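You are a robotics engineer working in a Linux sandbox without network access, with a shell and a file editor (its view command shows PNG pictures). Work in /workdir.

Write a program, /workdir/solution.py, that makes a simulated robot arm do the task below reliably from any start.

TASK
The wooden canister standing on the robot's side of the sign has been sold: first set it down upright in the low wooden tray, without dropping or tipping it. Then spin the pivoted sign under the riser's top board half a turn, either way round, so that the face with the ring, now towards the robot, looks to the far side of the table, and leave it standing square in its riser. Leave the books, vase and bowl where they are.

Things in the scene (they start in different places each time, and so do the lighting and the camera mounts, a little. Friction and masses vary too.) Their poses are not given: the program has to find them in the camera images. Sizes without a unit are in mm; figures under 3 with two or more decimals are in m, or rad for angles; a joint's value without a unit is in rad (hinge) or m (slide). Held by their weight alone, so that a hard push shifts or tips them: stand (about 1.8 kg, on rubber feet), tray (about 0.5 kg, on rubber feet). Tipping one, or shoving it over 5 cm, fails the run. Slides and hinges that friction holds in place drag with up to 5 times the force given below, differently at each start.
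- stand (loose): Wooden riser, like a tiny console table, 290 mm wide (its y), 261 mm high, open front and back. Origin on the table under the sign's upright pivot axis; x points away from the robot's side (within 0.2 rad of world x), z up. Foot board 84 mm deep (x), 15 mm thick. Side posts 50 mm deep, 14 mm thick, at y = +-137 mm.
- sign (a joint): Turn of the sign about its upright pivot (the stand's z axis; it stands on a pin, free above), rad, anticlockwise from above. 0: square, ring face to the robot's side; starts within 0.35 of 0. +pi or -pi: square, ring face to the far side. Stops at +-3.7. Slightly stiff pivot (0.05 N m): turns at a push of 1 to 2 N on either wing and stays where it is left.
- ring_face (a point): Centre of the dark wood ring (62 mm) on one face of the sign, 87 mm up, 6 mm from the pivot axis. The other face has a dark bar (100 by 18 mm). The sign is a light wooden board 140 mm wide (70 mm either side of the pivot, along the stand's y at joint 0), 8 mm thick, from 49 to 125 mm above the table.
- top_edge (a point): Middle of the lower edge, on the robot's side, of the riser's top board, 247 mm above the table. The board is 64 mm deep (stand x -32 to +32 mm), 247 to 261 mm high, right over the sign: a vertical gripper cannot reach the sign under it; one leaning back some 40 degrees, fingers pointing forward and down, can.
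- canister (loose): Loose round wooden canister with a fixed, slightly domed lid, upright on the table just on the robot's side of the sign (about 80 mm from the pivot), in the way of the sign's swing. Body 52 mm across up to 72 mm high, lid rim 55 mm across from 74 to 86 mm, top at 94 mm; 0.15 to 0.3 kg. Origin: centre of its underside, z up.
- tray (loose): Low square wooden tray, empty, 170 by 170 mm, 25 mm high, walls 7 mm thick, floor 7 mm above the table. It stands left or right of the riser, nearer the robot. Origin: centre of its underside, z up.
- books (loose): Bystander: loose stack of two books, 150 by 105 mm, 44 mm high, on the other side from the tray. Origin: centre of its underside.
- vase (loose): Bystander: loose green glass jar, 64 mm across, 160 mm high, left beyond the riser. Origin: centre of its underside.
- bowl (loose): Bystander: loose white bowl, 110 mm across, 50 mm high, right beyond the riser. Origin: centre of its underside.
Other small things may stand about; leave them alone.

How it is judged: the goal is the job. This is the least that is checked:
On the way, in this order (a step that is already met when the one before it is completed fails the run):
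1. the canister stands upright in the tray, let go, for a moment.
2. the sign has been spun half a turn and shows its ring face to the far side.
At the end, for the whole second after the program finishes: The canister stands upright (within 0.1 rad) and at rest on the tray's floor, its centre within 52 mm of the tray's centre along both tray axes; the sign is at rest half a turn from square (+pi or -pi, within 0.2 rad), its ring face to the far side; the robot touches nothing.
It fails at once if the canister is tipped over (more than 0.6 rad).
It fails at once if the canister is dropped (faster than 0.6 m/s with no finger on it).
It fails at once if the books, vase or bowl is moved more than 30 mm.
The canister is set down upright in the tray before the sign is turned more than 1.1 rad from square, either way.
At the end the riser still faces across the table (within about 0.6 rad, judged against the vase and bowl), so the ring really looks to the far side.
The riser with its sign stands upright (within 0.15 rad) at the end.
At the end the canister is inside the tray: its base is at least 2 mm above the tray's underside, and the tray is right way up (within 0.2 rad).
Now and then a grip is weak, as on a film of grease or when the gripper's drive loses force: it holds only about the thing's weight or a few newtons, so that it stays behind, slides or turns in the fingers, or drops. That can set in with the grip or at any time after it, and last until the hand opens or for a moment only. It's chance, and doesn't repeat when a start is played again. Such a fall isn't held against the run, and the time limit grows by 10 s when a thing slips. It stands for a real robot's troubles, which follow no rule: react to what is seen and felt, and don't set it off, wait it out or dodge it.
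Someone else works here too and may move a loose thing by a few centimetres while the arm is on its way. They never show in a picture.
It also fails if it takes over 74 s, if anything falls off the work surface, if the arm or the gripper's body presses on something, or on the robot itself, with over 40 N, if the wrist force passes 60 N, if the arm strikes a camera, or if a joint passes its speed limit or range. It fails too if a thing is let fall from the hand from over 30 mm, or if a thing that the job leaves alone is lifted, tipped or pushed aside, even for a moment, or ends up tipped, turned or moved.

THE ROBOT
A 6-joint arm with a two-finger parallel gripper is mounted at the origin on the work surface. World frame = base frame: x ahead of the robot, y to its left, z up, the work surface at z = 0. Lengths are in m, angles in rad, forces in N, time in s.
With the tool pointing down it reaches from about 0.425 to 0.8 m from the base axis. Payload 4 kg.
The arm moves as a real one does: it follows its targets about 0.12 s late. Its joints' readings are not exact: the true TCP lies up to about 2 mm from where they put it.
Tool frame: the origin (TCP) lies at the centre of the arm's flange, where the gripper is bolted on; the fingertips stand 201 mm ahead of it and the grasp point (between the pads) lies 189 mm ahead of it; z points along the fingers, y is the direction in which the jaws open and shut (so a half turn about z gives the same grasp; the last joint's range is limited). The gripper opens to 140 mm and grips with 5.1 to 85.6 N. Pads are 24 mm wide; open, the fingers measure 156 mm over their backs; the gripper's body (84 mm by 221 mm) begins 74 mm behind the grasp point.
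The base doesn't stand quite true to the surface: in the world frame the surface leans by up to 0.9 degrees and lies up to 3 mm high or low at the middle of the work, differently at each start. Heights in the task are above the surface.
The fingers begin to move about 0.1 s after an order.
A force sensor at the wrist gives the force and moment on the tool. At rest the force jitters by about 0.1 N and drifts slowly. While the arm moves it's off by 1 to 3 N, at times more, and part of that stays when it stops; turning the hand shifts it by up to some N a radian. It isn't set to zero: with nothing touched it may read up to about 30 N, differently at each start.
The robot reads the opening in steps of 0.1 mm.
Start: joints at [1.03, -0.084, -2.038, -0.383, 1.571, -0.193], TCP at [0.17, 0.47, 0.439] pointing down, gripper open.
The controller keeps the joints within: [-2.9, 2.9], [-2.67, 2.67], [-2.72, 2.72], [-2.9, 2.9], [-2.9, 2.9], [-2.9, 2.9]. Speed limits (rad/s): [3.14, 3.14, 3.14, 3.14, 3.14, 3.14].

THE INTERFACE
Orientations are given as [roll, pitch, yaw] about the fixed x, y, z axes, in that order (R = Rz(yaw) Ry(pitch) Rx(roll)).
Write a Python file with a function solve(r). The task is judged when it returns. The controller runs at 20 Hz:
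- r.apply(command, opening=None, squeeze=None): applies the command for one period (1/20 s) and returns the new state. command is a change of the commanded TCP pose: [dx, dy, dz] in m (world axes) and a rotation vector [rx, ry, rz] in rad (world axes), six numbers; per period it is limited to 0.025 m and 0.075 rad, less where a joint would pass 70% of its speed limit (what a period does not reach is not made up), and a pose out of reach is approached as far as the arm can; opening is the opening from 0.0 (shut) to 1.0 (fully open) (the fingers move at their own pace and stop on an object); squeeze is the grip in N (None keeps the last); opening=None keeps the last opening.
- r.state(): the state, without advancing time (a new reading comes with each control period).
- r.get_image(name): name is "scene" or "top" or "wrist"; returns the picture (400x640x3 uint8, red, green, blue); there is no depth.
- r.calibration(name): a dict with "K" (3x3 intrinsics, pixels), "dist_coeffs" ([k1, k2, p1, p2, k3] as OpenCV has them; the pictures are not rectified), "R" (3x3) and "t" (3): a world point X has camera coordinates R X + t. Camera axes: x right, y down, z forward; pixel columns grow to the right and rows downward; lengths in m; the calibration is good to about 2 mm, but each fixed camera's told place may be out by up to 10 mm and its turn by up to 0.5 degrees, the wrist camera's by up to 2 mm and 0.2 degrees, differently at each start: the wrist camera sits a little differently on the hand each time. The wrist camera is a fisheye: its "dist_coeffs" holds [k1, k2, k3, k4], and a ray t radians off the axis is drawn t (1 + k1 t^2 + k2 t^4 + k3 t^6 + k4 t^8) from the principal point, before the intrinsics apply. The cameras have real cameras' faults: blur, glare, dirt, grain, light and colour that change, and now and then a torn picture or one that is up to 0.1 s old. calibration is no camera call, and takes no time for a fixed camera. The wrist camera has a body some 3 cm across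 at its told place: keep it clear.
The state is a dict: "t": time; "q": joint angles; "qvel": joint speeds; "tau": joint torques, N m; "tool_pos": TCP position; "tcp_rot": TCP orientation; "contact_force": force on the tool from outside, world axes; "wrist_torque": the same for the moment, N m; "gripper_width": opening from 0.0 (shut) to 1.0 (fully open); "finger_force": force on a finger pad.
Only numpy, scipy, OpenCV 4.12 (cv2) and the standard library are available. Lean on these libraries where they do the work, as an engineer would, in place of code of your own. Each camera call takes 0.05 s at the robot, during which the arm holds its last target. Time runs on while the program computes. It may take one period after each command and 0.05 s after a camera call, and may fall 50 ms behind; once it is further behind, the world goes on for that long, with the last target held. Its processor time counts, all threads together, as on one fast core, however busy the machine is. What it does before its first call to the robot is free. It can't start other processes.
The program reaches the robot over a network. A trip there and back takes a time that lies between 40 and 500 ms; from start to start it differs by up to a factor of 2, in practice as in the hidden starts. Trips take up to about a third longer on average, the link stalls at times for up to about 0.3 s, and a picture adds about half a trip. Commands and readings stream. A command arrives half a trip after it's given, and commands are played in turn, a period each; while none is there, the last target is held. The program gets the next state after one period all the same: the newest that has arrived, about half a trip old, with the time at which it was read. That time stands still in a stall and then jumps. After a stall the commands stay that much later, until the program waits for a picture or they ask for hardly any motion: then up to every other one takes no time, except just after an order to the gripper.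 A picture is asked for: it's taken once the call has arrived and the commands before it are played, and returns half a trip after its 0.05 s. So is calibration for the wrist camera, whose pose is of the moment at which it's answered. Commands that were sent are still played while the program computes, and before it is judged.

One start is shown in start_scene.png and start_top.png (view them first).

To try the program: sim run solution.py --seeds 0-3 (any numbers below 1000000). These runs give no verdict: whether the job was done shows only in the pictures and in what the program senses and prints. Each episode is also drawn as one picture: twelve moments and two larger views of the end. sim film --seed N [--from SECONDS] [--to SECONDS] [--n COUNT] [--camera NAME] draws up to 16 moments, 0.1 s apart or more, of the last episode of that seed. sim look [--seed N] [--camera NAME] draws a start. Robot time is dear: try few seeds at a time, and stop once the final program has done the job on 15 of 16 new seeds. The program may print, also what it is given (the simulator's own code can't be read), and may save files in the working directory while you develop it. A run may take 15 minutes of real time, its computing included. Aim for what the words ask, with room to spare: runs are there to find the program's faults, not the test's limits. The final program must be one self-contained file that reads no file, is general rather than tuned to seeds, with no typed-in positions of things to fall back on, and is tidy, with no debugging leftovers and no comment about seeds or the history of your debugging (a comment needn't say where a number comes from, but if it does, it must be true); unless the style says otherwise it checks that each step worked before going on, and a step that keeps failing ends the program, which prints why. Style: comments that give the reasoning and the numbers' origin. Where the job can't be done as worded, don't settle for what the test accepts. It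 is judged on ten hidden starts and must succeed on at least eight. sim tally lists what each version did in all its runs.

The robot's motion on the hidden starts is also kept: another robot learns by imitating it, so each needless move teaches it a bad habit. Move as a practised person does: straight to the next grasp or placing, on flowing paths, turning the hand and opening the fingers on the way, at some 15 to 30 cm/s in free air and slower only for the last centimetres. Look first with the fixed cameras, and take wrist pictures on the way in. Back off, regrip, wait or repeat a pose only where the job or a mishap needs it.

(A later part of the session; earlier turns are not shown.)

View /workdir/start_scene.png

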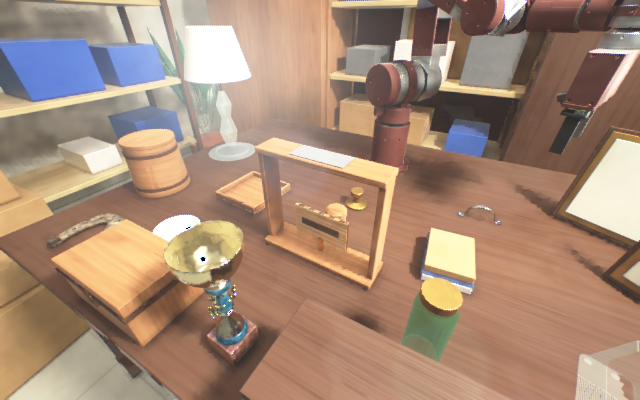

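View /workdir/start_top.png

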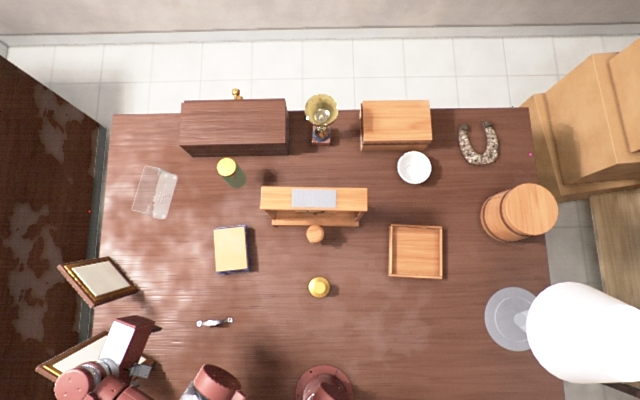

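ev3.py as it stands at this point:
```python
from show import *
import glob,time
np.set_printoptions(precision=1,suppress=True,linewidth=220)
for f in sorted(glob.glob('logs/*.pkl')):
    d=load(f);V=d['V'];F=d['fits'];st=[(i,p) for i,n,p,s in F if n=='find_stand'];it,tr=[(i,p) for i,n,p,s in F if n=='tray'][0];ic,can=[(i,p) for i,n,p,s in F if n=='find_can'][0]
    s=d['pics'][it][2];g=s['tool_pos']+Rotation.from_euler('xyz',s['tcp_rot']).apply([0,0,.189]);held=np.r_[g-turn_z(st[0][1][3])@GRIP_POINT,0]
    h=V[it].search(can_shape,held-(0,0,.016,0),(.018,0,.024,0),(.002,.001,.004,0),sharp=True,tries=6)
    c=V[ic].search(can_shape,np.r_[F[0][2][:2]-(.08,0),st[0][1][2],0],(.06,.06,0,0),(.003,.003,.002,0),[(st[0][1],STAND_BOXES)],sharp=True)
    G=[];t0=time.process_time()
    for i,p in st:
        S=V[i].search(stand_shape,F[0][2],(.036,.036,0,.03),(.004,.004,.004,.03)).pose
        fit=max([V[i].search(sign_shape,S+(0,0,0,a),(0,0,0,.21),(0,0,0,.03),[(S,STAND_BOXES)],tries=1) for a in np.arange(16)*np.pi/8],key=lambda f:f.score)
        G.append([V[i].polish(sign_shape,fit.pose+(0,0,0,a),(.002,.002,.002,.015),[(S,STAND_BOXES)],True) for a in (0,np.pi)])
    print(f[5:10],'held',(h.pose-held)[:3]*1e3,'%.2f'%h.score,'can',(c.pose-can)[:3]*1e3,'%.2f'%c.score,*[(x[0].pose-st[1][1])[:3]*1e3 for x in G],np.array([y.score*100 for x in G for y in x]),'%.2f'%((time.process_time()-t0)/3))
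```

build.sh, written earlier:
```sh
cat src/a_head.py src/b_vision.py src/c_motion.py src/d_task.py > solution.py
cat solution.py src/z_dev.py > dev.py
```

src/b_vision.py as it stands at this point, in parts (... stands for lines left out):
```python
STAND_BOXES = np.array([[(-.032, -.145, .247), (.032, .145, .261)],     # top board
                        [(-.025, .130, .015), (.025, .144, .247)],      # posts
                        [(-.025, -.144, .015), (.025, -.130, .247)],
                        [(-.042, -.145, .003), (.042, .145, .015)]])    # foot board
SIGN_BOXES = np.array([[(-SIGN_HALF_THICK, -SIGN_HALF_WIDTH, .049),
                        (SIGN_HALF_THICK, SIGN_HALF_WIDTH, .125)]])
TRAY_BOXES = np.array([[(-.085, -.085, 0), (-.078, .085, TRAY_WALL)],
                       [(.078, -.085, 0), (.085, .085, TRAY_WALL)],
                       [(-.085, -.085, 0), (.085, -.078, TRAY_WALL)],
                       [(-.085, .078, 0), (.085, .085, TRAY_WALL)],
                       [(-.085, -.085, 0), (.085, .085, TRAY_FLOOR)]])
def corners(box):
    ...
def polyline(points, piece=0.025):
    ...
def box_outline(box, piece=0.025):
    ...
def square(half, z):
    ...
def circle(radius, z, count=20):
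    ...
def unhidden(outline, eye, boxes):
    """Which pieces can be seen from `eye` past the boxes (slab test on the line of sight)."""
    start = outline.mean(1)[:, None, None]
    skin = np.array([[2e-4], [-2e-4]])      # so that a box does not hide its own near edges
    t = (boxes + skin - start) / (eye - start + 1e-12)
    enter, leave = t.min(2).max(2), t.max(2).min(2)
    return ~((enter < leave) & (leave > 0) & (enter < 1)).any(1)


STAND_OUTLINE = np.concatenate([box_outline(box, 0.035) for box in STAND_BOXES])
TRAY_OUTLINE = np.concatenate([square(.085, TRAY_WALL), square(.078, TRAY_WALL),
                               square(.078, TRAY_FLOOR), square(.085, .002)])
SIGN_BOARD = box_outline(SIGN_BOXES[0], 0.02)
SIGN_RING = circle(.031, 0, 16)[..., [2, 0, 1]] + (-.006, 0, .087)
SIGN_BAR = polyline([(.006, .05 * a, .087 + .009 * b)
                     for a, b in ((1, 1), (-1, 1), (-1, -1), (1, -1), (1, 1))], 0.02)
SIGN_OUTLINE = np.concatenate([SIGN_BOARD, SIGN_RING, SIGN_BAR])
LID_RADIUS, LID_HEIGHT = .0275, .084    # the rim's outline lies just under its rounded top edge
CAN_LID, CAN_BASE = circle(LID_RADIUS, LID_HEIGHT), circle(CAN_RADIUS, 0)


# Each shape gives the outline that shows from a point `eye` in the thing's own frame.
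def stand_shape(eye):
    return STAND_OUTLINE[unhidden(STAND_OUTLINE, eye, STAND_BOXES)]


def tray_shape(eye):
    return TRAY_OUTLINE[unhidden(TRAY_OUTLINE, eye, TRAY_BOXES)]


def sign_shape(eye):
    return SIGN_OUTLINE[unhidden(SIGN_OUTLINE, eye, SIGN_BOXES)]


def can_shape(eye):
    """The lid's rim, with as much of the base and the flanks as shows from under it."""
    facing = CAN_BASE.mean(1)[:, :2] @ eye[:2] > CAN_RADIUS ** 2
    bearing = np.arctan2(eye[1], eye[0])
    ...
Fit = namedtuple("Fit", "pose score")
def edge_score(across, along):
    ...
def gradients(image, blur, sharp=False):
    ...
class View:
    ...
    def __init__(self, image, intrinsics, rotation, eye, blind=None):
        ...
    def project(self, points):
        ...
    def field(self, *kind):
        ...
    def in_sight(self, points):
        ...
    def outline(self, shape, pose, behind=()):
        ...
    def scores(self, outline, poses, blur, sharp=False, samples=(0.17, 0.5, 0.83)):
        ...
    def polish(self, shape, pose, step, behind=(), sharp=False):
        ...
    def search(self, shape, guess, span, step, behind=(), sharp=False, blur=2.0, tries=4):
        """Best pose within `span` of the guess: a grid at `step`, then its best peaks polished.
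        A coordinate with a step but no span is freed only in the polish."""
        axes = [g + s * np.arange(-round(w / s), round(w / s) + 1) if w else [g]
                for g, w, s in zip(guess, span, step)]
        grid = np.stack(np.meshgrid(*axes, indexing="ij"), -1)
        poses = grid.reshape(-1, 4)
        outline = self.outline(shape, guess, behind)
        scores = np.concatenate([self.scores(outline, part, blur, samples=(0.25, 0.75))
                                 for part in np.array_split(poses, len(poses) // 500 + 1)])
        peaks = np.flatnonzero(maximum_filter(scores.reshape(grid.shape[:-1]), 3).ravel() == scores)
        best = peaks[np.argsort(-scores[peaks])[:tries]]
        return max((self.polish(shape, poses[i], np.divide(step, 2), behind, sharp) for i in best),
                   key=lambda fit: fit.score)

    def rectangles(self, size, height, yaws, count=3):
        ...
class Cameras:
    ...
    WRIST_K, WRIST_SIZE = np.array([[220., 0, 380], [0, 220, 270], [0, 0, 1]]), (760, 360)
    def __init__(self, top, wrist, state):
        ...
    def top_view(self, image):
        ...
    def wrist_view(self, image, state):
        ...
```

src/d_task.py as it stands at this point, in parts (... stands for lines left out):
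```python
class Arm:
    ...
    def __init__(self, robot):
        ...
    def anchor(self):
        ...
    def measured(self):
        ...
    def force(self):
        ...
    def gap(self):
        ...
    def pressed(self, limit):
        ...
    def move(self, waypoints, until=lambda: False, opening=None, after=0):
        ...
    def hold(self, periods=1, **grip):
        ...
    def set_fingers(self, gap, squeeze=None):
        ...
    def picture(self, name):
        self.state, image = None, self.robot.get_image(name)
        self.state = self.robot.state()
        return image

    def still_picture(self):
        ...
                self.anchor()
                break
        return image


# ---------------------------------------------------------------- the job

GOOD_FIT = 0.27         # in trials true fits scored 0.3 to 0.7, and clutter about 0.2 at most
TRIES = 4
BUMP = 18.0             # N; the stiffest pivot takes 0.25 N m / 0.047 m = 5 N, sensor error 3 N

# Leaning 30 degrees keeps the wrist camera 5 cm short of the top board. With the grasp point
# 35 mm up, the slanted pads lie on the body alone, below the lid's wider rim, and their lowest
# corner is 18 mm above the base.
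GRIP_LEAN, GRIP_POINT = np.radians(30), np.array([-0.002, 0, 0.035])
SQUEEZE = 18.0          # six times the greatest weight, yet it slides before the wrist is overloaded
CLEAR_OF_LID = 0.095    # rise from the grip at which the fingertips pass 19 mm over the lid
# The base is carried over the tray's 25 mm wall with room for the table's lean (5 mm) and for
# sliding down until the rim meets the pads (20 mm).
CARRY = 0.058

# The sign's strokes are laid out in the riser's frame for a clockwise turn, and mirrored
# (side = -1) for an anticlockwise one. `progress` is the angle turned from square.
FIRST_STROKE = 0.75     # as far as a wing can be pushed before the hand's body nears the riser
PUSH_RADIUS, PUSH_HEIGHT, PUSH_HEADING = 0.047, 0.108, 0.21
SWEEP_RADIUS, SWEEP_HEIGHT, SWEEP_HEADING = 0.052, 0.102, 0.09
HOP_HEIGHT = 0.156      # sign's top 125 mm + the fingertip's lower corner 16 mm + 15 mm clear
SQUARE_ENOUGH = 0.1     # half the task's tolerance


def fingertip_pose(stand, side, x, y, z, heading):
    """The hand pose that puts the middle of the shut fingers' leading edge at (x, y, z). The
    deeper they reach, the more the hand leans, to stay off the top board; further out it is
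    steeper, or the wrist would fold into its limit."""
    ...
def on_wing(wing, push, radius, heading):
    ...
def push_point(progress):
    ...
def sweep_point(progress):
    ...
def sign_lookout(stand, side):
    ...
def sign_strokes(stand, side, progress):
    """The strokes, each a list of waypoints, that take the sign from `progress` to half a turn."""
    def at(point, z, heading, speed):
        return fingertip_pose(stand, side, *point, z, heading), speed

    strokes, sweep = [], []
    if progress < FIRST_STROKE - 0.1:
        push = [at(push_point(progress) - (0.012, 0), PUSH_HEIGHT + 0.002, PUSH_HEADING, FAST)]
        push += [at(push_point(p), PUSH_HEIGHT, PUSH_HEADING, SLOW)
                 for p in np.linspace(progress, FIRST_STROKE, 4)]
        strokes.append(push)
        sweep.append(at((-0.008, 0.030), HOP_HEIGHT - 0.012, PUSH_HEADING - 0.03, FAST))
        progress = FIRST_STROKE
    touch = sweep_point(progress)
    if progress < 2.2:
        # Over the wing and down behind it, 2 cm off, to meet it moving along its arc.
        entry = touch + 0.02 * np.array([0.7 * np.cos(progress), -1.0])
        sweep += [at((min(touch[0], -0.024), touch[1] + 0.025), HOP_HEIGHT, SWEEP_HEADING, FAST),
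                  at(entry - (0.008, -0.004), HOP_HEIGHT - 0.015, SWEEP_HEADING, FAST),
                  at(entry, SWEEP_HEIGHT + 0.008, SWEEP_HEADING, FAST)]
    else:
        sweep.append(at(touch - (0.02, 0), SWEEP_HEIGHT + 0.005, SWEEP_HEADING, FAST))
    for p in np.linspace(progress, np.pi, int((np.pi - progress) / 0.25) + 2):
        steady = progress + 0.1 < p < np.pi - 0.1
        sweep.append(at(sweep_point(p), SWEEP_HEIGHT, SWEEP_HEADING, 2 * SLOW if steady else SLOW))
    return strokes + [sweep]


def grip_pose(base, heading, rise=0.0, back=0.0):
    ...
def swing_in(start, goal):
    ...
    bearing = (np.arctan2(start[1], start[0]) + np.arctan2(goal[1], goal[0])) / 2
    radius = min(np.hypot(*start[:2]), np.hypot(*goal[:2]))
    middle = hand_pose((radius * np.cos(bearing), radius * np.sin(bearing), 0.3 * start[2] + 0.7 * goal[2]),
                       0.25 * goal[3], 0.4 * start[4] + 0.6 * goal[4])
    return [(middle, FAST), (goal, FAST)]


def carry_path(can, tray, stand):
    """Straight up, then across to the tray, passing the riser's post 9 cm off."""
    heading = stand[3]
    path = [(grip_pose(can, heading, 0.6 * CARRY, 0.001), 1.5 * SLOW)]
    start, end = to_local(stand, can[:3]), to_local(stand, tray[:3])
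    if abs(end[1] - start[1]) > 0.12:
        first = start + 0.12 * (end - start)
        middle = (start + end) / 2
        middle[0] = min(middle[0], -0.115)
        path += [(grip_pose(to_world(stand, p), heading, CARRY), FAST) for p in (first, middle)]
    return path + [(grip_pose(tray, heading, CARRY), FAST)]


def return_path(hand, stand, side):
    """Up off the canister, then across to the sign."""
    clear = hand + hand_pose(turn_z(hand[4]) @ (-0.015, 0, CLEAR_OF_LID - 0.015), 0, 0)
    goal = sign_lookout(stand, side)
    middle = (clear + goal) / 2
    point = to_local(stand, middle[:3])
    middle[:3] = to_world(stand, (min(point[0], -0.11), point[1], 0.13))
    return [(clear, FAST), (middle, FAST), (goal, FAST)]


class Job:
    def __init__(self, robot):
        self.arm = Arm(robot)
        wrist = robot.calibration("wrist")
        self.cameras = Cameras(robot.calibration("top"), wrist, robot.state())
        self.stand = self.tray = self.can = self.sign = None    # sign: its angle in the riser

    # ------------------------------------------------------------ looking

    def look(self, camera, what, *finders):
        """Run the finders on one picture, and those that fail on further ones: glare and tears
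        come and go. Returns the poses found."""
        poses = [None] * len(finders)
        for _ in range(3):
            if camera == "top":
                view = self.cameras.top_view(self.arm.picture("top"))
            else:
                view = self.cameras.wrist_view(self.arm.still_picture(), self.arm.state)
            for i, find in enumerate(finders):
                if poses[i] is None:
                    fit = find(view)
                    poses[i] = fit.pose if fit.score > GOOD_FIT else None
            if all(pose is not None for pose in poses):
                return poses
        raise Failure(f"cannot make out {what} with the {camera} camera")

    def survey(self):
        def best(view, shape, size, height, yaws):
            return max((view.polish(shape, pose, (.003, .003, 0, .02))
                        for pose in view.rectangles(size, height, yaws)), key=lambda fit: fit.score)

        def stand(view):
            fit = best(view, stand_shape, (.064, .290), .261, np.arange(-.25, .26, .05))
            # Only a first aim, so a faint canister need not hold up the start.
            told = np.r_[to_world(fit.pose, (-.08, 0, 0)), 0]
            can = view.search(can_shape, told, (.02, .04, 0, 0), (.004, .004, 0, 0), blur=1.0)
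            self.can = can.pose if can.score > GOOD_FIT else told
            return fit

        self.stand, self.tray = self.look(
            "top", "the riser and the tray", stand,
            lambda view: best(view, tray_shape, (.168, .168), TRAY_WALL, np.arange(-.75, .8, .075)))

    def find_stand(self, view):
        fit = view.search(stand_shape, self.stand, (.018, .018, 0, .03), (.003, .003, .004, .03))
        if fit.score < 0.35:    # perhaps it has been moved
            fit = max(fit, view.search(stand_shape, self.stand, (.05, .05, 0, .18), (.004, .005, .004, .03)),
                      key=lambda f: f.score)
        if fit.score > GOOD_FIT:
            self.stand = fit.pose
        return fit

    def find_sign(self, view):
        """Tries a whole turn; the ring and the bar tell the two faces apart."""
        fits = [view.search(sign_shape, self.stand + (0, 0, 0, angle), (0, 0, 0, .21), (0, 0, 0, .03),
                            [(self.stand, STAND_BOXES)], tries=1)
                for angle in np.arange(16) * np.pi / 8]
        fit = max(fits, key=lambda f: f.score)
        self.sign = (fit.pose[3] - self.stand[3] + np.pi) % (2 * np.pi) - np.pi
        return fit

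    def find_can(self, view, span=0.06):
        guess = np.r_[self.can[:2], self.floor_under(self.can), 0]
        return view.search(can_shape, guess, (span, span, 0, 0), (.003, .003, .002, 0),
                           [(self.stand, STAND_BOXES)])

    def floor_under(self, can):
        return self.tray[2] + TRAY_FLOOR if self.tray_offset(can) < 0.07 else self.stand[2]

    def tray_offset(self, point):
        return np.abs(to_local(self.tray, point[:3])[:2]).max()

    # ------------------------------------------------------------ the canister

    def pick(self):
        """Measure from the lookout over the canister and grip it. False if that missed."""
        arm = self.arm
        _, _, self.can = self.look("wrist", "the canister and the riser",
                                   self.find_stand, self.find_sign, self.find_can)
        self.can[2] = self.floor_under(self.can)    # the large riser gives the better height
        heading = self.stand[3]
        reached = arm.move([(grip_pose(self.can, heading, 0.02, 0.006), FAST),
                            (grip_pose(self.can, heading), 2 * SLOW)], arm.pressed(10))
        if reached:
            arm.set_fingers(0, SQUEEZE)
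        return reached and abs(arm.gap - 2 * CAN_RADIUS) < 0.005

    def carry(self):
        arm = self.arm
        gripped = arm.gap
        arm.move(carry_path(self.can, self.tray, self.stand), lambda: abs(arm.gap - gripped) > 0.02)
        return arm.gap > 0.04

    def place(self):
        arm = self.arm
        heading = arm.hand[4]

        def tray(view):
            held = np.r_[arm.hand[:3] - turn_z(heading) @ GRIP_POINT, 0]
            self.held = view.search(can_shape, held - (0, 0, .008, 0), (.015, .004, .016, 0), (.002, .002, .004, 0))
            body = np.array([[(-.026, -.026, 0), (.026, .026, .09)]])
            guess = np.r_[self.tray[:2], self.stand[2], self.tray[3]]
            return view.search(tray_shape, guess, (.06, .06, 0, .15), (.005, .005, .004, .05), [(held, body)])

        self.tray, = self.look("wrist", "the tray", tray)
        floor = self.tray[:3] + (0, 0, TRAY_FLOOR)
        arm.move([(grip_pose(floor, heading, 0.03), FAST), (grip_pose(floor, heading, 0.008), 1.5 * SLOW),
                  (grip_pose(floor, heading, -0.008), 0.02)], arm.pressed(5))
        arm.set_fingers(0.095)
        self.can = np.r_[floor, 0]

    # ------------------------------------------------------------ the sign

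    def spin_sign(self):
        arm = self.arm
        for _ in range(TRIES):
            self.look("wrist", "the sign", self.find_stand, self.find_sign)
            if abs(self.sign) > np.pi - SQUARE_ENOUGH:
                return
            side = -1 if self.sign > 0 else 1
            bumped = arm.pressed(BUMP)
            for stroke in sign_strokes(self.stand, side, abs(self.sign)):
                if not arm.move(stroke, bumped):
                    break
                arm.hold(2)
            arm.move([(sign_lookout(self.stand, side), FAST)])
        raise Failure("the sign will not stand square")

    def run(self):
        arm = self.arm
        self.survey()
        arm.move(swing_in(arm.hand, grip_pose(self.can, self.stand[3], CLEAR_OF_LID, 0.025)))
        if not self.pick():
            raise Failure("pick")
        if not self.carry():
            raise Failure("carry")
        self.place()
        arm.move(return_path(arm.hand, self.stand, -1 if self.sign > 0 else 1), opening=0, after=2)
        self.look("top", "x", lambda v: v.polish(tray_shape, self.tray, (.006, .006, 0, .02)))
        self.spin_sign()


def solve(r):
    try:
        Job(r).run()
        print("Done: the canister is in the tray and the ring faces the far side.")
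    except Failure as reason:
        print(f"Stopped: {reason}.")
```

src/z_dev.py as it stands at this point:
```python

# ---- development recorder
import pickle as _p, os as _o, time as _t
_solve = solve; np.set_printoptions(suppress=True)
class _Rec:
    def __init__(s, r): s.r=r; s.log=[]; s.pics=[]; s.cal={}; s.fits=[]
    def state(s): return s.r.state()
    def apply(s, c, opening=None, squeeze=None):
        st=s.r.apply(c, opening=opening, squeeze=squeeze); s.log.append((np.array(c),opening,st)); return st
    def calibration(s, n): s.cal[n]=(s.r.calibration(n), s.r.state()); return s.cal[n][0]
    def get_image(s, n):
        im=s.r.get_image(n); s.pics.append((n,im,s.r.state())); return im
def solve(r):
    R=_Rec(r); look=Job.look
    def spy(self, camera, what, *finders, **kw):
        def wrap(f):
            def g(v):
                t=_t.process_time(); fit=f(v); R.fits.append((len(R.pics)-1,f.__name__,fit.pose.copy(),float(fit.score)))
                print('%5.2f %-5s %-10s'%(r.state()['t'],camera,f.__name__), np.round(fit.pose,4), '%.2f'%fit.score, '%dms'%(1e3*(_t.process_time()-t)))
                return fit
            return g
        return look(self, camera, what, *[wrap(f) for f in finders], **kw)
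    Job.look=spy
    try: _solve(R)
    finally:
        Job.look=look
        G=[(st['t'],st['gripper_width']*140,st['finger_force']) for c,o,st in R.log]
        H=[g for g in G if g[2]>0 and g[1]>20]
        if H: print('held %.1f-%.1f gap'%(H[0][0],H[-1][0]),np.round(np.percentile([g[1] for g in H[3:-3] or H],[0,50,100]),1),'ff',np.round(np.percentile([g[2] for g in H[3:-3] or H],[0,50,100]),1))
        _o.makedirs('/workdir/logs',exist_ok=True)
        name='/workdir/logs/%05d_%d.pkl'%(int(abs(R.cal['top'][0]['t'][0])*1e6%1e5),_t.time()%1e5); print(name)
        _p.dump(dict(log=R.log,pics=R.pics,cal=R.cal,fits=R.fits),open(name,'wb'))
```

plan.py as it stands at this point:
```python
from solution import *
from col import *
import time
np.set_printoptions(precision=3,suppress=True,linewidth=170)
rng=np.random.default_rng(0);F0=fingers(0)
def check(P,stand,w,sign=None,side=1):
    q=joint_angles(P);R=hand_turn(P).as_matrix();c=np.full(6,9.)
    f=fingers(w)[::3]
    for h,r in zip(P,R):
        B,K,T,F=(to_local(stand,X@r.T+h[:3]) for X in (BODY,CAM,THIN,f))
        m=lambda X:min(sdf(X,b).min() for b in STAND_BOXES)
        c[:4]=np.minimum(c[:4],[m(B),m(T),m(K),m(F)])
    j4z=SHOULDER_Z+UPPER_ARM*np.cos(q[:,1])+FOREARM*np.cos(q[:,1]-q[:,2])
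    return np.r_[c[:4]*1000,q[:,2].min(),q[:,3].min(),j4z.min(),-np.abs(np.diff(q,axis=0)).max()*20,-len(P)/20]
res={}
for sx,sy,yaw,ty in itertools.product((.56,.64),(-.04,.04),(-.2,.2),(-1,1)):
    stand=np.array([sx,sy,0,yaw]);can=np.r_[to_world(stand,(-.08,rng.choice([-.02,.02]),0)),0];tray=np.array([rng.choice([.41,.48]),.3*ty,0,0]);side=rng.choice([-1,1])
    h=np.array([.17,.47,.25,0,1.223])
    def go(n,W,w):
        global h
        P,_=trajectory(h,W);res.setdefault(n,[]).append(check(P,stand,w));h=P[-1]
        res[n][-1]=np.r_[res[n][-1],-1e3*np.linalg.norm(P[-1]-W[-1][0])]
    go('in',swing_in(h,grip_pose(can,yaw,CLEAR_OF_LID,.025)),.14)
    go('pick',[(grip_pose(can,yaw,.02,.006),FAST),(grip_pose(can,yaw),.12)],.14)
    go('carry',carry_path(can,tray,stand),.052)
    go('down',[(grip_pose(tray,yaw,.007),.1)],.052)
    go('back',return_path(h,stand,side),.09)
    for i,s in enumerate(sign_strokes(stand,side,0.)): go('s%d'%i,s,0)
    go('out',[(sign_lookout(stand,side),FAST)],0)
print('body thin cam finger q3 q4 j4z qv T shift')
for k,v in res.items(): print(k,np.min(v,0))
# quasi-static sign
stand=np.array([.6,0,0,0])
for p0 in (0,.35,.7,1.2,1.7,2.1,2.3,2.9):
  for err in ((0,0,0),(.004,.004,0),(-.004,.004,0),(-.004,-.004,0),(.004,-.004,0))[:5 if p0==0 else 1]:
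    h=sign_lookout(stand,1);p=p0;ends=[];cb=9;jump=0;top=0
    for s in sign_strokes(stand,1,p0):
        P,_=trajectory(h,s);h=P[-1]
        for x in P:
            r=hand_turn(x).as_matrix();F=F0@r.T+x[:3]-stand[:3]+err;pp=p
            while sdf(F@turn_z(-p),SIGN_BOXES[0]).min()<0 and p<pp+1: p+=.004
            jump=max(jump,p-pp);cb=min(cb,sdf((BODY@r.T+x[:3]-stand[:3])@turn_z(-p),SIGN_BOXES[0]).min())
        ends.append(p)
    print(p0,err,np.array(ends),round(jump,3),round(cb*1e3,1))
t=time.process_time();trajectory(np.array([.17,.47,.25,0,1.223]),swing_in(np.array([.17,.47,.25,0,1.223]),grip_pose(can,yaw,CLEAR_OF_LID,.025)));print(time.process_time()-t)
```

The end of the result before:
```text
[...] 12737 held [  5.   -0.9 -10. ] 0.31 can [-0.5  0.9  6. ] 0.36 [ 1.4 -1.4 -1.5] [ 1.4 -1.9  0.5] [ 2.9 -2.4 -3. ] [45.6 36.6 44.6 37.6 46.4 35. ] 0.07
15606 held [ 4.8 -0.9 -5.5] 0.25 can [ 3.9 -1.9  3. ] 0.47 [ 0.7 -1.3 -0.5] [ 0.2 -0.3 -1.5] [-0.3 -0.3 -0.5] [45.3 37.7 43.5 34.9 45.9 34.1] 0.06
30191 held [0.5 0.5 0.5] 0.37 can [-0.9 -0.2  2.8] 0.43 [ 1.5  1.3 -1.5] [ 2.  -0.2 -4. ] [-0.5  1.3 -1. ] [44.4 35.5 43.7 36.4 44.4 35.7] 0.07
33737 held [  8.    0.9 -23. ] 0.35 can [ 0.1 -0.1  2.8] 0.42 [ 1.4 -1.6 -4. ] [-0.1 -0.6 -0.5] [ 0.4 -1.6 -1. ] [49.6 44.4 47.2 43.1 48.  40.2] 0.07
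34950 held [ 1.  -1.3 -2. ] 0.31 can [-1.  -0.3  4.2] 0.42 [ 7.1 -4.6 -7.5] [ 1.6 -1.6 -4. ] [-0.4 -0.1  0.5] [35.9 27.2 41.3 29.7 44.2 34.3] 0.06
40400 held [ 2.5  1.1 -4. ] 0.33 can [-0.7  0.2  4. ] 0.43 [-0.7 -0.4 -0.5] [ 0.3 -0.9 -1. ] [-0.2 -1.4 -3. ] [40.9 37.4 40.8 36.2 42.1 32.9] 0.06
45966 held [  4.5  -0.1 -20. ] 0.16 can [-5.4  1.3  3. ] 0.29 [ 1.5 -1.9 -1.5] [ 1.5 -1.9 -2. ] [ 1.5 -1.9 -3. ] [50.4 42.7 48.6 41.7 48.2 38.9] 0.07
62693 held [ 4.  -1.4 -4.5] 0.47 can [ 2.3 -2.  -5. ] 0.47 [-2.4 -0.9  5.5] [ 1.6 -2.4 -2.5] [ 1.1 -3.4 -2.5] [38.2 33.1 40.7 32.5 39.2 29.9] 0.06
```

```bash
cd /workdir; sed -i 's/self.scores(outline, part, blur, samples=(0.25, 0.75))/self.scores(outline, part, blur, sharp, (0.25, 0.75))/' src/b_vision.py; sh build.sh; OMP_NUM_THREADS=1 python3 ev3.py | cut -c1-80;  sed -i 's/sharp=True/sharp=True,blur=1.5/' ev3.py; OMP_NUM_THREADS=1 python3 ev3.py | cut -c1-80; sed -i 's/,blur=1.5/,blur=1.0/' ev3.py; OMP_NUM_THREADS=1 python3 ev3.py | cut -c1-80
```

```text
06945 held [ 1.3  0.  -0.5] 0.41 can [ 0.6 -0.7 -0.5] 0.41 [ 2.1 -0.9  0.5] [ 3.
07170 held [ 2.7 -0.2  4.5] 0.37 can [ 2.9 -1.1 -1.3] 0.46 [ 1.4 -2.6 -4. ] [ 0.
12737 held [ 4.5 -1.9  1.5] 0.40 can [ 3.2 -2.1  5.8] 0.47 [ 1.4 -1.4 -1.5] [ 1.
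15606 held [ 5.  -1.4  2.5] 0.32 can [ 3.9 -1.9  3. ] 0.47 [ 0.7 -1.3 -0.5] [ 0.
30191 held [0.5 0.5 0.5] 0.37 can [-0.9 -0.2  2.8] 0.43 [ 1.5  1.3 -1.5] [ 2.  -
33737 held [ 0.3 -0.5 -1.5] 0.47 can [ 0.1 -0.1  2.8] 0.42 [ 1.4 -1.6 -4. ] [-0.
34950 held [-0.3 -0.2  1.5] 0.37 can [-1.  -0.3  4.2] 0.42 [ 7.1 -4.6 -7.5] [ 1.
40400 held [ 2.5  1.1 -4. ] 0.33 can [-0.7  0.2  4. ] 0.43 [-0.7 -0.4 -0.5] [ 0.
45966 held [ 0.7 -0.1  1.5] 0.35 can [-0.9  0.5  5.2] 0.39 [ 1.5 -1.9 -1.5] [ 1.
62693 held [3.5 0.1 0. ] 0.35 can [ 2.3 -2.  -4.7] 0.47 [-2.4 -0.9  5.5] [ 1.6 -
06945 held [ 1.3  0.  -0.5] 0.41 can [ 0.6 -0.7 -0.5] 0.41 [ 2.1 -0.9  0.5] [ 3.
07170 held [ 2.7 -0.2  4.5] 0.37 can [ 2.9 -1.1 -1.3] 0.46 [ 1.4 -2.6 -4. ] [ 0.
12737 held [ 4.5 -1.9  1.5] 0.40 can [ 3.2 -2.1  5.8] 0.47 [ 1.4 -1.4 -1.5] [ 1.
15606 held [ 5.  -1.4  2.5] 0.32 can [ 3.9 -1.9  3. ] 0.47 [ 0.7 -1.3 -0.5] [ 0.
30191 held [0.5 0.5 0.5] 0.37 can [-0.9 -0.2  2.8] 0.43 [ 1.5  1.3 -1.5] [ 2.  -
33737 held [ 0.3 -0.5 -1.5] 0.47 can [ 0.1 -0.1  2.8] 0.42 [ 1.4 -1.6 -4. ] [-0.
34950 held [-0.3 -0.2  1.5] 0.37 can [-1.  -0.3  4.2] 0.42 [ 7.1 -4.6 -7.5] [ 1.
40400 held [ 2.5  1.1 -4. ] 0.33 can [-0.7  0.2  4. ] 0.43 [-0.7 -0.4 -0.5] [ 0.
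45966 held [ 0.7 -0.1  1.5] 0.35 can [-0.9  0.5  5.2] 0.39 [ 1.5 -1.9 -1.5] [ 1.
62693 held [3.5 0.1 0. ] 0.35 can [ 2.3 -1.7 -4.5] 0.46 [-2.4 -0.9  5.5] [ 1.6 -
06945 held [ 1.3  0.  -0.5] 0.41 can [-0.2 -0.7  2. ] 0.41 [ 2.1 -0.9  0.5] [ 3.
07170 held [ 2.7 -0.2  4.5] 0.37 can [ 2.9 -1.1 -1.3] 0.45 [ 1.4 -2.6 -4. ] [ 0.
12737 held [ 4.5 -1.9  1.5] 0.40 can [ 3.2 -2.1  5.8] 0.47 [ 1.4 -1.4 -1.5] [ 1.
15606 held [ 5.  -1.4  2.5] 0.32 can [ 3.9 -1.9  3. ] 0.47 [ 0.7 -1.3 -0.5] [ 0.
30191 held [0.5 0.5 0.5] 0.37 can [-0.9 -0.2  2.8] 0.43 [ 1.5  1.3 -1.5] [ 2.  -
33737 held [  8.    0.9 -23. ] 0.35 can [ 0.1 -0.1  2.8] 0.42 [ 1.4 -1.6 -4. ] [
34950 held [-0.3 -0.2  1.5] 0.37 can [-1.  -0.3  4.2] 0.42 [ 7.1 -4.6 -7.5] [ 1.
40400 held [-2.   0.5  1. ] 0.26 can [-0.7  0.2  4. ] 0.43 [-0.7 -0.4 -0.5] [ 0.
45966 held [ 0.7 -0.1  1.5] 0.35 can [-0.9  0.5  5.2] 0.39 [ 1.5 -1.9 -1.5] [ 1.
62693 held [3.5 0.1 0. ] 0.35 can [ 2.3 -2.  -4.7] 0.46 [-2.4 -0.9  5.5] [ 1.6 -
```

```bash
cd /workdir; python3 - <<'E'
s=open('src/b_vision.py').read()
s=s.replace('''def sign_shape(eye):
    return SIGN_OUTLINE[unhidden(SIGN_OUTLINE, eye, SIGN_BOXES)]
''','''def face_shape(eye):
    return SIGN_RING if eye[0] < 0 else SIGN_BAR


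def sign_shape(eye):
    return np.concatenate([SIGN_BOARD[unhidden(SIGN_BOARD, eye, SIGN_BOXES)], face_shape(eye)])
''').replace("SIGN_OUTLINE = np.concatenate([SIGN_BOARD, SIGN_RING, SIGN_BAR])\n","")
open('src/b_vision.py','w').write(s)

s=open('src/d_task.py').read()
s=s[:s.index("class Job:")]
s=s.replace('''        self.state, image = None, self.robot.get_image(name)
''','''        image = self.robot.get_image(name)
''')
s=s.replace('''GOOD_FIT = 0.27         # in trials true fits scored 0.3 to 0.7, and clutter about 0.2 at most''','''GOOD_FIT = 0.24         # true fits score about 0.3 to 0.65, a bare table about 0.2''')
s=s.replace("SQUEEZE = 18.0          # six times","SQUEEZE = 15.0          # five times")
a=s.index("CLEAR_OF_LID =");b=s.index("# The sign's strokes")
s=s[:a]+'''OPEN_GAP = 0.100        # 24 mm to spare on either side of the canister
CLEAR_OF_LID = 0.095    # rise from the grip at which the fingertips pass 19 mm over the lid
# Carried this high, a canister that slips out falls clear of the pads instead of being dragged
# over by its lid, and one that slides down to its rim still clears the tray's wall.
CARRY = 0.080
NEAR_TRAY = 0.16        # from its centre: half the tray (85 mm), an open finger (58 mm) and a margin
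HIGH_GRIP = 0.028       # that near, grip this much higher, by the rim, to stay above the walls
IN_TRAY = 0.044         # the task's 52 mm less the error of measuring

'''+s[b:]
s=s.replace("SQUARE_ENOUGH =","SWEEP_END = np.pi + 0.03    # measured: the sign ends about this far short of the finger's aim\nSQUARE_ENOUGH =")
s=s.replace("if progress < 2.2:","if progress < 2.5:").replace("np.linspace(progress, np.pi, int(","np.linspace(progress, SWEEP_END, int(")
a=s.index("def carry_path");b=s.index("def return_path")
s=s[:a]+'''def can_lookout(can, heading):
    return grip_pose(can, heading, CLEAR_OF_LID, 0.025)


def carry_path(can, tray, stand, raised):
    """Straight up, then across, passing the riser's post 9 cm off. It ends 3 cm short of the
    tray's centre, from where the wrist camera sees most of the tray past the canister."""
    heading = stand[3]
    path = [(grip_pose(can, heading, raised + 0.5 * CARRY, 0.001), 2 * SLOW)]
    start, end = to_local(stand, can[:3]), to_local(stand, tray[:3])
    if abs(end[1] - start[1]) > 0.2:
        first, middle = start + 0.13 * (end - start), (start + end) / 2
        middle[0] = min(middle[0], -0.115)
        path += [(grip_pose(to_world(stand, p), heading, raised + CARRY), FAST) for p in (first, middle)]
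    return path + [(grip_pose(tray, heading, raised + CARRY, 0.03), FAST)]


'''+s[b:]
s=s.replace('''def return_path(hand, stand, side):
    """Up off the canister, then across to the sign."""
    clear = hand + hand_pose(turn_z(hand[4]) @ (-0.015, 0, CLEAR_OF_LID - 0.015), 0, 0)
''','''def return_path(can, stand, side):
    """Up off the canister, then across to the sign."""
    clear = grip_pose(can, stand[3], CLEAR_OF_LID - 0.005, 0.015)
''')
s+='''class Job:
    def __init__(self, robot):
        self.arm = Arm(robot)
        wrist = robot.calibration("wrist")
        self.cameras = Cameras(robot.calibration("top"), wrist, robot.state())
        self.stand = self.tray = self.can = None    # poses, as last seen
        self.side = None        # +1: the sign is turned clockwise, -1: anticlockwise
        self.progress = 0.0     # how far it stands turned that way
        self.hang = 0.0         # how much lower than usual the canister sits in the hand

    def run(self):
        self.survey()
        self.put_canister_in_tray()
        self.spin_sign()

    # ------------------------------------------------------------ looking
    # Each find_ method fits one thing to a view, keeps the result if it is good and says if it was.

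    def look(self, camera, *finders):
        """Run the finders on one picture, and those that fail on up to two more, since glare
        and tears come and go. True if all succeeded."""
        for _ in range(3):
            if camera == "top":
                view = self.cameras.top_view(self.arm.picture("top"))
            else:
                view = self.cameras.wrist_view(self.arm.still_picture(), self.arm.state)
            finders = [find for find in finders if not find(view)]
            if not finders:
                return True
        return False

    def keep(self, name, fit):
        if fit.score > GOOD_FIT:
            setattr(self, name, fit.pose)
        return fit.score > GOOD_FIT

    def find_layout(self, view):
        def best(shape, size, height, yaws):
            return max((view.polish(shape, pose, (.003, .003, 0, .02))
                        for pose in view.rectangles(size, height, yaws)), key=lambda fit: fit.score)

        if not self.keep("stand", best(stand_shape, (.064, .290), .261, np.arange(-.25, .26, .05))):
            return False
        # The canister is about 80 mm before the pivot. That will do as a first aim if it is faint.
        self.can = np.r_[to_world(self.stand, (-.08, 0, 0)), 0]
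        self.keep("can", view.search(can_shape, self.can, (.02, .04, 0, 0), (.004, .004, 0, 0), blur=1.0))
        return self.keep("tray", best(tray_shape, (.168, .168), TRAY_WALL, np.arange(-.75, .8, .075)))

    def find_riser(self, view):
        """The riser, then the sign in it: a sign that fits also vouches for the riser's pose."""
        for span in ((.024, .024, 0, .03), (.052, .052, 0, .15)):   # the wider if it has been moved
            stand = view.search(stand_shape, self.stand, span, (.004, .004, .004, .03))
            sign = self.fit_sign(view, stand.pose)
            if min(stand.score, sign.score) > 1.3 * GOOD_FIT:
                break
        if sign.score < GOOD_FIT or not self.keep("stand", stand):
            return False
        angle = sign.pose[3] - stand.pose[3]
        self.side = self.side or (-1 if angle > 0 else 1)   # go on the way it is already turned
        self.progress = -self.side * angle
        return True

    def fit_sign(self, view, stand):
        """At first the sign is within 0.35 of square; later anywhere from there to its stop at 3.7."""
        angles = -self.side * np.arange(-.4, 3.7, .4) if self.side else (-.3, 0, .3)
        behind = [(stand, STAND_BOXES)]
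        fits = [view.search(sign_shape, stand + (0, 0, 0, angle), (0, 0, 0, .21), (0, 0, 0, .03),
                            behind, tries=1) for angle in angles]
        # The board fits either way round, so the ring or bar gets a second vote.
        return max(fits, key=lambda fit: fit.score + 0.5 * view.scores(
            view.outline(face_shape, fit.pose), fit.pose[None], 1.0)[0])

    def find_can(self, view, span=0.06):
        self.can[2] = self.floor_under(self.can)
        found = self.keep("can", view.search(can_shape, self.can, (span, span, 0, 0), (.003, .003, .002, 0),
                                             [(self.stand, STAND_BOXES)], sharp=True))
        self.can[2] = self.floor_under(self.can)    # the large things give the better height
        return found

    def find_tray(self, view, behind=()):
        """Searches 5 cm around: the top camera's error plus a shift by someone else."""
        guess = np.r_[self.tray[:2], self.stand[2], self.tray[3]]
        return self.keep("tray", view.search(tray_shape, guess, (.05, .05, 0, .1),
                                             (.005, .005, .004, .05), behind))

    def find_tray_and_hang(self, view):
        """With the canister in the hand. If its lid is not made out, it may have slid to its rim."""
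        usual = np.r_[self.arm.hand[:3] - turn_z(self.arm.hand[4]) @ GRIP_POINT, self.arm.hand[4]]
        held = view.search(can_shape, usual - (0, 0, .02, 0), (.016, 0, .028, 0), (.002, .001, .004, 0),
                           sharp=True)
        self.hang = max(usual[2] - held.pose[2], 0) if held.score > GOOD_FIT else HIGH_GRIP
        with_fingers = np.array([[(-.028, -.036, 0), (.028, .036, .09)]])
        return self.find_tray(view, [(usual, with_fingers)])

    def tray_offset(self, pose):
        return np.abs(to_local(self.tray, pose[:3])[:2]).max()

    def floor_under(self, can):
        return self.tray[2] + TRAY_FLOOR if self.tray_offset(can) < 0.07 else self.stand[2]

    def survey(self):
        if not self.look("top", self.find_layout):
            raise Failure("the top camera does not show the riser and the tray")

    # ------------------------------------------------------------ the canister

    def put_canister_in_tray(self):
        arm = self.arm
        arm.move(swing_in(arm.hand, can_lookout(self.can, self.stand[3])))
        if not self.look("wrist", self.find_riser, self.find_can):
            raise Failure("the wrist camera does not show the riser and the canister")
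        for _ in range(TRIES):
            raised = HIGH_GRIP if self.tray_offset(self.can) < NEAR_TRAY else 0.0
            set_down = self.grip(raised) and self.carry(raised)
            # A round lid between the opened fingers shows that it stands upright on its own.
            if not (set_down and self.look("wrist", lambda view: self.find_can(view, 0.015))):
                self.find_lost_can()
            if self.tray_offset(self.can) < IN_TRAY:
                return
            print("The canister is not in the tray yet; gripping it again.")
        raise Failure(f"the canister is not in the tray after {TRIES} tries")

    def grip(self, raised):
        """Go down round the canister and shut the fingers. True if they stop at its width."""
        arm, heading = self.arm, self.stand[3]
        path = [(grip_pose(self.can, heading, raised + 0.02, 0.006), FAST),
                (grip_pose(self.can, heading, raised), 2 * SLOW)]
        if arm.hand[2] < path[0][0][2]:     # regripping: the fingers are round it already
            del path[0]
        if not arm.move(path, arm.pressed(10), opening=OPEN_GAP / FULL_OPENING):
            return False
        arm.set_fingers(0, SQUEEZE)
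        return abs(arm.gap - 2 * CAN_RADIUS) < 0.005

    def holding(self):
        return self.arm.gap > 1.5 * CAN_RADIUS

    def carry(self, raised):
        """Take the canister to the tray and set it down; or on the table, for a fresh grip, if
        it slips on the way. False if it has fallen out of the hand."""
        arm = self.arm
        gripped = arm.gap

        def slipping():
            # Sliding down brings the rim, 3 mm wider, between the pads; a failing drive shows
            # in their force. Once beside the tray, the nearest safe ground is inside it.
            weak = arm.gap > gripped + 0.0015 or arm.state["finger_force"] < SQUEEZE / 2
            return not self.holding() or weak and self.tray_offset(arm.hand) > NEAR_TRAY

        arrived = arm.move(carry_path(self.can, self.tray, self.stand, raised), slipping)
        if arrived:
            if not self.look("wrist", self.find_tray_and_hang):
                print("The tray is unclear to the wrist camera; going by the top camera.")
            self.can = np.r_[self.tray[:2], 0, 0]
        else:
            print("The canister slipped.")
            self.hang = HIGH_GRIP
            self.can = np.r_[arm.measured()[:3] - turn_z(arm.hand[4]) @ GRIP_POINT, 0]
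        self.can[2] = self.floor_under(self.can)
        return self.holding() and self.set_down()

    def set_down(self):
        """Lower the canister until the floor pushes back, and let go. False if it fell out first."""
        arm, heading = self.arm, self.arm.hand[4]
        zero = arm.force[2]

        def landed():
            return arm.force[2] - zero > 4.5 or not self.holding()  # moving, the sensor errs by 3 N

        # Heights are good to about 5 mm. The last stretch is slow because the arm goes on for a
        # quarter of a second after the touch and presses with about 3 N a millimetre.
        path = [(grip_pose(self.can, heading, rise), speed) for rise, speed in
                ((self.hang + 0.03, FAST), (self.hang + 0.006, 1.5 * SLOW), (-0.01, 0.018))]
        touch_z = grip_pose(self.can, heading, self.hang + 0.008)[2]
        while True:
            path = [point for point in path if point[0][2] < arm.hand[2] - 0.001]
            if not path or arm.move(path, landed) or arm.measured()[2] < touch_z:
                break
            arm.hold(5)     # felt higher than expected: let go only if it is still there at rest
            if landed():
                break
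        if not self.holding():
            return False
        arm.move([(arm.measured(), FAST)], opening=OPEN_GAP / FULL_OPENING)    # stop pressing
        arm.set_fingers(OPEN_GAP)
        return True

    def find_lost_can(self):
        """After a missed grip or a fall: open the hand, rise and search around."""
        arm = self.arm
        arm.set_fingers(OPEN_GAP)
        arm.move([(can_lookout(self.can, self.stand[3]), FAST)])
        if not self.look("wrist", lambda view: self.find_can(view, 0.11)):
            raise Failure("the canister is not to be seen standing upright")
        if self.tray_offset(self.can) < NEAR_TRAY:
            self.look("wrist", self.find_tray)
            self.can[2] = self.floor_under(self.can)
        above = can_lookout(self.can, self.stand[3])
        if self.tray_offset(self.can) >= IN_TRAY and np.linalg.norm(above[:2] - arm.hand[:2]) > 0.03:
            arm.move([(above, FAST)])
            self.look("wrist", self.find_can)

    # ------------------------------------------------------------ the sign

    def spin_sign(self):
        arm = self.arm
        arm.move(return_path(self.can, self.stand, self.side), opening=0, after=2)
        for attempt in range(TRIES + 1):
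            if not self.look("wrist", self.find_riser):
                raise Failure("the wrist camera does not show the riser and its sign")
            if abs(self.progress - np.pi) < SQUARE_ENOUGH:
                return
            if attempt < TRIES:
                self.push_sign()
        raise Failure(f"the sign is still {abs(self.progress - np.pi):.2f} rad off after {TRIES} tries")

    def push_sign(self):
        """Turn the sign from where it stands to half a turn, then draw back to look at it."""
        arm, side, progress = self.arm, self.side, self.progress
        if progress > np.pi:    # gone too far: the mirrored sweep brings it back
            side, progress = -side, 2 * np.pi - progress
        back = [(sign_lookout(self.stand, side), FAST)]
        bumped = arm.pressed(BUMP)
        for stroke in sign_strokes(self.stand, side, progress):
            if not arm.move(stroke, bumped):
                print("The hand met more force than the sign should need; backing out.")
                out = arm.measured()
                out[:3] -= hand_turn(out).apply([0, 0, 0.05])
                back.insert(0, (out, FAST))
                break
            arm.hold(2)         # the arm's lag would otherwise cut the end off the stroke
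        arm.move(back)


def solve(r):
    try:
        Job(r).run()
        print("Done: the canister stands in the tray and the ring faces the far side.")
    except Failure as reason:
        print(f"Stopped: {reason}.")
'''
open('src/d_task.py','w').write(s)

open('src/z_dev.py','w').write('''
# ---- development recorder
import pickle as _p, os as _o, time as _t
_solve = solve; np.set_printoptions(suppress=True)
INJECT = None
class _Rec:
    def __init__(s, r): s.r=r; s.log=[]; s.pics=[]; s.cal={}; s.fits=[]
    def state(s): return s.r.state()
    def apply(s, c, opening=None, squeeze=None):
        if INJECT: c,opening,squeeze=INJECT(s,c,opening,squeeze)
        st=s.r.apply(c, opening=opening, squeeze=squeeze); s.log.append((np.array(c),opening,st)); return st
    def calibration(s, n): s.cal[n]=(s.r.calibration(n), s.r.state()); return s.cal[n][0]
    def get_image(s, n):
        im=s.r.get_image(n); s.pics.append((n,im,s.r.state())); return im
def solve(r):
    R=_Rec(r); keep,fs,sd=Job.keep,Job.fit_sign,Job.set_down
    def note(name,fit):
        R.fits.append((len(R.pics)-1,name,fit.pose.copy(),float(fit.score)))
    Job.keep=lambda self,name,fit:(note(name,fit),keep(self,name,fit))[1]
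    def f2(self,v,st):
        f=fs(self,v,st);note('sign',f);R.ang=f.pose[3]-st[3];return f
    def f3(self):
        print('hang %.1f'%(self.hang*1e3),end=' '); return sd(self)
    Job.fit_sign=f2;Job.set_down=f3
    try: _solve(R)
    finally:
        Job.keep,Job.fit_sign,Job.set_down=keep,fs,sd
        print(' '.join('%d%s:%.2f'%(i,n,s) for i,n,p,s in R.fits))
        L={n:p for i,n,p,s in R.fits}
        if hasattr(R,'ang'): print('sign %.3f'%R.ang,'can in tray',np.round(to_local(L['tray'],L['can'][:3])*1e3,1),'stand shift',np.round(([p for i,n,p,s in R.fits if n=='stand'][-2]-L['stand'])*1e3,1))
        H=[(st['gripper_width']*140,st['finger_force']) for c,o,st in R.log if st['finger_force']>0 and st['gripper_width']>.15][3:-3]
        if H: print('gap/ff min',np.round(np.min(H,0),1),'max',np.round(np.max(H,0),1),end=' ')
        _o.makedirs('/workdir/logs2',exist_ok=True)
        name='/workdir/logs2/%05d_%d.pkl'%(int(abs(R.cal['top'][0]['t'][0])*1e6%1e5),_t.time()%1e5); print(name)
        _p.dump(dict(log=R.log,pics=R.pics,cal=R.cal,fits=R.fits),open(name,'wb'))
''')
s=open('plan.py').read()
s=s.replace("carry_path(can,tray,stand)","carry_path(can,tray,stand,0)").replace("return_path(h,","return_path(tray+(0,0,.007,0),").replace("2.1,2.3,2.9","2.1,2.45,2.55,2.9")
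open('plan.py','w').write(s)
E
sh build.sh; OMP_NUM_THREADS=1 python3 plan.py
```

```text
body thin cam finger q3 q4 j4z qv T shift
in [  3.424  19.5    53.802  31.847  -2.66   -2.351   0.232  -1.588  -2.85  -25.1  ]
pick [57.627 73.081 56.29  28.301 -2.659 -2.598  0.137 -1.364 -0.8   -0.   ]
carry [38.009 52.403 49.918 28.906 -2.659 -2.596  0.138 -1.105 -2.5   -0.   ]
down [ 16.792  25.615 101.036  92.322  -2.641  -2.378   0.146  -0.582  -0.95   -0.   ]
back [ 16.855  25.745  64.902  23.21   -2.659  -2.562   0.148  -1.55   -2.65  -13.037]
s0 [12.927 24.343 14.676 67.831 -2.655 -2.609  0.11  -1.342 -1.3   -0.   ]
s1 [ 6.177 24.766 15.702 41.238 -2.573 -2.675  0.112 -1.051 -3.1   -0.   ]
out [ 20.468  35.394  29.809  67.336  -2.657  -2.641   0.131  -1.306  -0.75  -13.037]
0 (0, 0, 0) [0.752 3.172] 0.112 7.3
0 (0.004, 0.004, 0) [0.756 3.256] 0.12 7.3
0 (-0.004, 0.004, 0) [0.62  3.088] 0.104 10.9
0 (-0.004, -0.004, 0) [0.748 3.076] 0.104 7.4
0 (0.004, -0.004, 0) [0.884 3.276] 0.12 4.7
0.35 (0, 0, 0) [0.754 3.174] 0.112 7.3
0.7 (0, 0, 0) [3.172] 0.112 51.9
1.2 (0, 0, 0) [3.172] 0.108 55.8
1.7 (0, 0, 0) [3.172] 0.104 58.4
2.1 (0, 0, 0) [3.172] 0.104 60.5
2.45 (0, 0, 0) [3.174] 0.1 60.4
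2.55 (0, 0, 0) [3.174] 0.1 60.4
2.9 (0, 0, 0) [3.172] 0.064 60.5
0.002501661000000155
```

```bash
cd /workdir; sim run dev.py --seeds 10-15 | grep -v -e printed -e drawn | sed 's/(forces smoothed.*limit)//'
```

```text
seed 10: ran (20.43 s, 0.46 s of it while the program computed)
  peaks : {'wrist_N': 17.68, 'joint_speed': 0.37}
    hang 1.0 Done: the canister stands in the tray and the ring faces the far side.
    0stand:0.52 0can:0.46 0tray:0.56 1sign:0.59 1stand:0.46 1can:0.45 2tray:0.66 3can:0.35 4sign:0.54 4stand:0.48 5sign:0.61 5stand:0.48
    sign 3.115 can in tray [4.2 3.1 7.7] stand shift [-0.5  4.   1.  -7.5]
    gap/ff min [51.1 15. ] max [51.1 15. ] /workdir/logs2/20637_20040.pkl
seed 11: ran (19.17 s, 0.46 s of it while the program computed)
  peaks : {'wrist_N': 14.57, 'joint_speed': 0.5}
    hang 0.0 Done: the canister stands in the tray and the ring faces the far side.
    0stand:0.48 0can:0.48 0tray:0.56 1sign:0.52 1stand:0.38 1can:0.30 2tray:0.62 3can:0.43 4sign:0.49 4stand:0.46 5sign:0.40 5stand:0.42
    sign -3.140 can in tray [7.1 0.4 5.5] stand shift [-3.  -1.   3.  -7.5]
    gap/ff min [51.4 15. ] max [51.4 15. ] /workdir/logs2/18439_20040.pkl
seed 12: ran (18.89 s, 0.54 s of it while the program computed)
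  peaks : {'wrist_N': 13.5, 'joint_speed': 0.49}
    hang 0.0 Done: the canister stands in the tray and the ring faces the far side.
    0stand:0.44 0can:0.53 0tray:0.64 1sign:0.57 1stand:0.45 1can:0.47 2tray:0.53 3can:0.40 4sign:0.61 4stand:0.47 5sign:0.61 5stand:0.47
    sign -3.133 can in tray [3.  1.4 6.8] stand shift [-0.5  1.5  0.5  0. ]
    gap/ff min [51.6 15. ] max [51.6 15. ] /workdir/logs2/01121_20039.pkl
seed 13: ran (18.87 s, 0.5 s of it while the program computed)
  peaks : {'wrist_N': 16.88, 'joint_speed': 0.4}; upsets: ['tray was moved 32 mm at 1.3 s']
    hang 0.0 Done: the canister stands in the tray and the ring faces the far side.
    0stand:0.42 0can:0.43 0tray:0.56 1sign:0.61 1stand:0.43 1can:0.43 2tray:0.52 3can:0.33 4sign:0.60 4stand:0.47 5sign:0.62 5stand:0.41
    sign -3.163 can in tray [ 4.2 -2.3  7.2] stand shift [ 2.5  0.5  0.5 -7.5]
    gap/ff min [51.6 15. ] max [51.6 15. ] /workdir/logs2/19249_20040.pkl
seed 14: ran (19.32 s, 0.47 s of it while the program computed)
  peaks : {'wrist_N': 16.52, 'joint_speed': 0.37}
    hang 0.0 Done: the canister stands in the tray and the ring faces the far side.
    0stand:0.46 0can:0.40 0tray:0.57 1sign:0.59 1stand:0.40 1can:0.39 2tray:0.58 3can:0.32 4sign:0.58 4stand:0.46 6sign:0.61 6stand:0.42
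    sign -3.155 can in tray [3.7 0.6 5.2] stand shift [ 0.5 -1.   0.5  0. ]
    gap/ff min [51.2 15. ] max [51.2 15. ] /workdir/logs2/10922_20061.pkl
seed 15: ran (19.47 s, 0.51 s of it while the program computed)
  peaks : {'wrist_N': 16.53, 'joint_speed': 0.42}
    hang 5.0 Done: the canister stands in the tray and the ring faces the far side.
    0stand:0.44 0can:0.51 0tray:0.62 1sign:0.46 1stand:0.44 1can:0.49 2tray:0.57 3can:0.32 4sign:0.49 4stand:0.47 5sign:0.57 5stand:0.48
    sign 3.140 can in tray [ 5.5 -1.1  5.2] stand shift [ 1.   1.5  1.  -3.8]
    gap/ff min [51.1 14.9] max [51.1 15. ] /workdir/logs2/14701_20061.pkl
6 run
```

```bash
cd /workdir; cat > mkinj.sh <<'E'
# name, periods after first contact, gap mm, duration (0 = until opened), fake force
cat dev.py > inj_$1.py; cat >> inj_$1.py <<EOF
_S={'n':None}
def INJECT(s,c,o,q):
    st=s.log[-1][2] if s.log else None
    if _S['n'] is None and st and st['finger_force']>10 and st['gripper_width']>.2: _S['n']=0
    if _S['n'] is not None:
        _S['n']+=1
        if _S['n']==$2: return c,$3/140,5.1
        if $4 and _S['n']==$2+$4 and o is None: return c,0,15
    return c,o,q
EOF
E
sh mkinj.sh a 5 52.4 0; sh mkinj.sh b 20 52.4 0; sh mkinj.sh c 20 62 4
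for x in "a 4" "b 5" "c 7"; do set -- $x; sim run inj_$1.py --seeds $2 | grep -v -e printed | sed 's/(forces smoothed.*limit)//'; done
```

```text
seed 4: ran (24.21 s, 0.47 s of it while the program computed)
  peaks : {'wrist_N': 15.23, 'joint_speed': 0.39}
    The canister slipped.
    hang 28.0 The canister is not in the tray yet; gripping it again.
    hang 0.0 Done: the canister stands in the tray and the ring faces the far side.
    0stand:0.52 0can:0.42 0tray:0.61 1sign:0.50 1stand:0.40 1can:0.41 2can:0.50 3tray:0.66 4can:0.32 5sign:0.51 5stand:0.47 6sign:0.54 6stand:0.44
    sign -3.166 can in tray [3.  1.5 9.7] stand shift [1.  0.5 1.  3.8]
    gap/ff min [51.5  0. ] max [52.5 15.1] /workdir/logs2/34950_20110.pkl
seed 4 drawn, picture: /workdir/pics/film_34_4.png
1 run
seed 5: ran (24.99 s, 0.48 s of it while the program computed)
  peaks : {'wrist_N': 15.55, 'joint_speed': 0.41}
    The canister slipped.
    hang 28.0 The canister is not in the tray yet; gripping it again.
    hang 4.0 Done: the canister stands in the tray and the ring faces the far side.
    0stand:0.48 0can:0.48 0tray:0.57 1sign:0.61 1stand:0.41 1can:0.48 2can:0.50 3tray:0.59 4can:0.40 5sign:0.59 5stand:0.47 6sign:0.62 6stand:0.42
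    sign -3.200 can in tray [ 3.2 -3.3  9. ] stand shift [-0.5  0.5  0.5 -3.8]
    gap/ff min [51.5  0. ] max [52.5 15.2] /workdir/logs2/07170_20137.pkl
seed 5 drawn, picture: /workdir/pics/film_35_5.png
1 run
seed 7: ran (24.7 s, 0.57 s of it while the program computed)
  peaks : {'wrist_N': 15.26, 'joint_speed': 0.44}
    The canister slipped.
    The canister is not in the tray yet; gripping it again.
    hang 0.0 Done: the canister stands in the tray and the ring faces the far side.
    0stand:0.49 0can:0.43 0tray:0.56 2sign:0.48 2stand:0.41 2can:0.40 3can:0.40 4can:0.45 5tray:0.63 6can:0.34 7sign:0.57 7stand:0.46 8sign:0.57 8stand:0.49
    sign 3.159 can in tray [ 3.2  1.6 12.5] stand shift [ 1.  -1.5  2.  15. ]
    gap/ff min [51.1  1.7] max [61.7 15. ] /workdir/logs2/45966_20164.pkl
seed 7 drawn, picture: /workdir/pics/film_36_7.png
1 run
```

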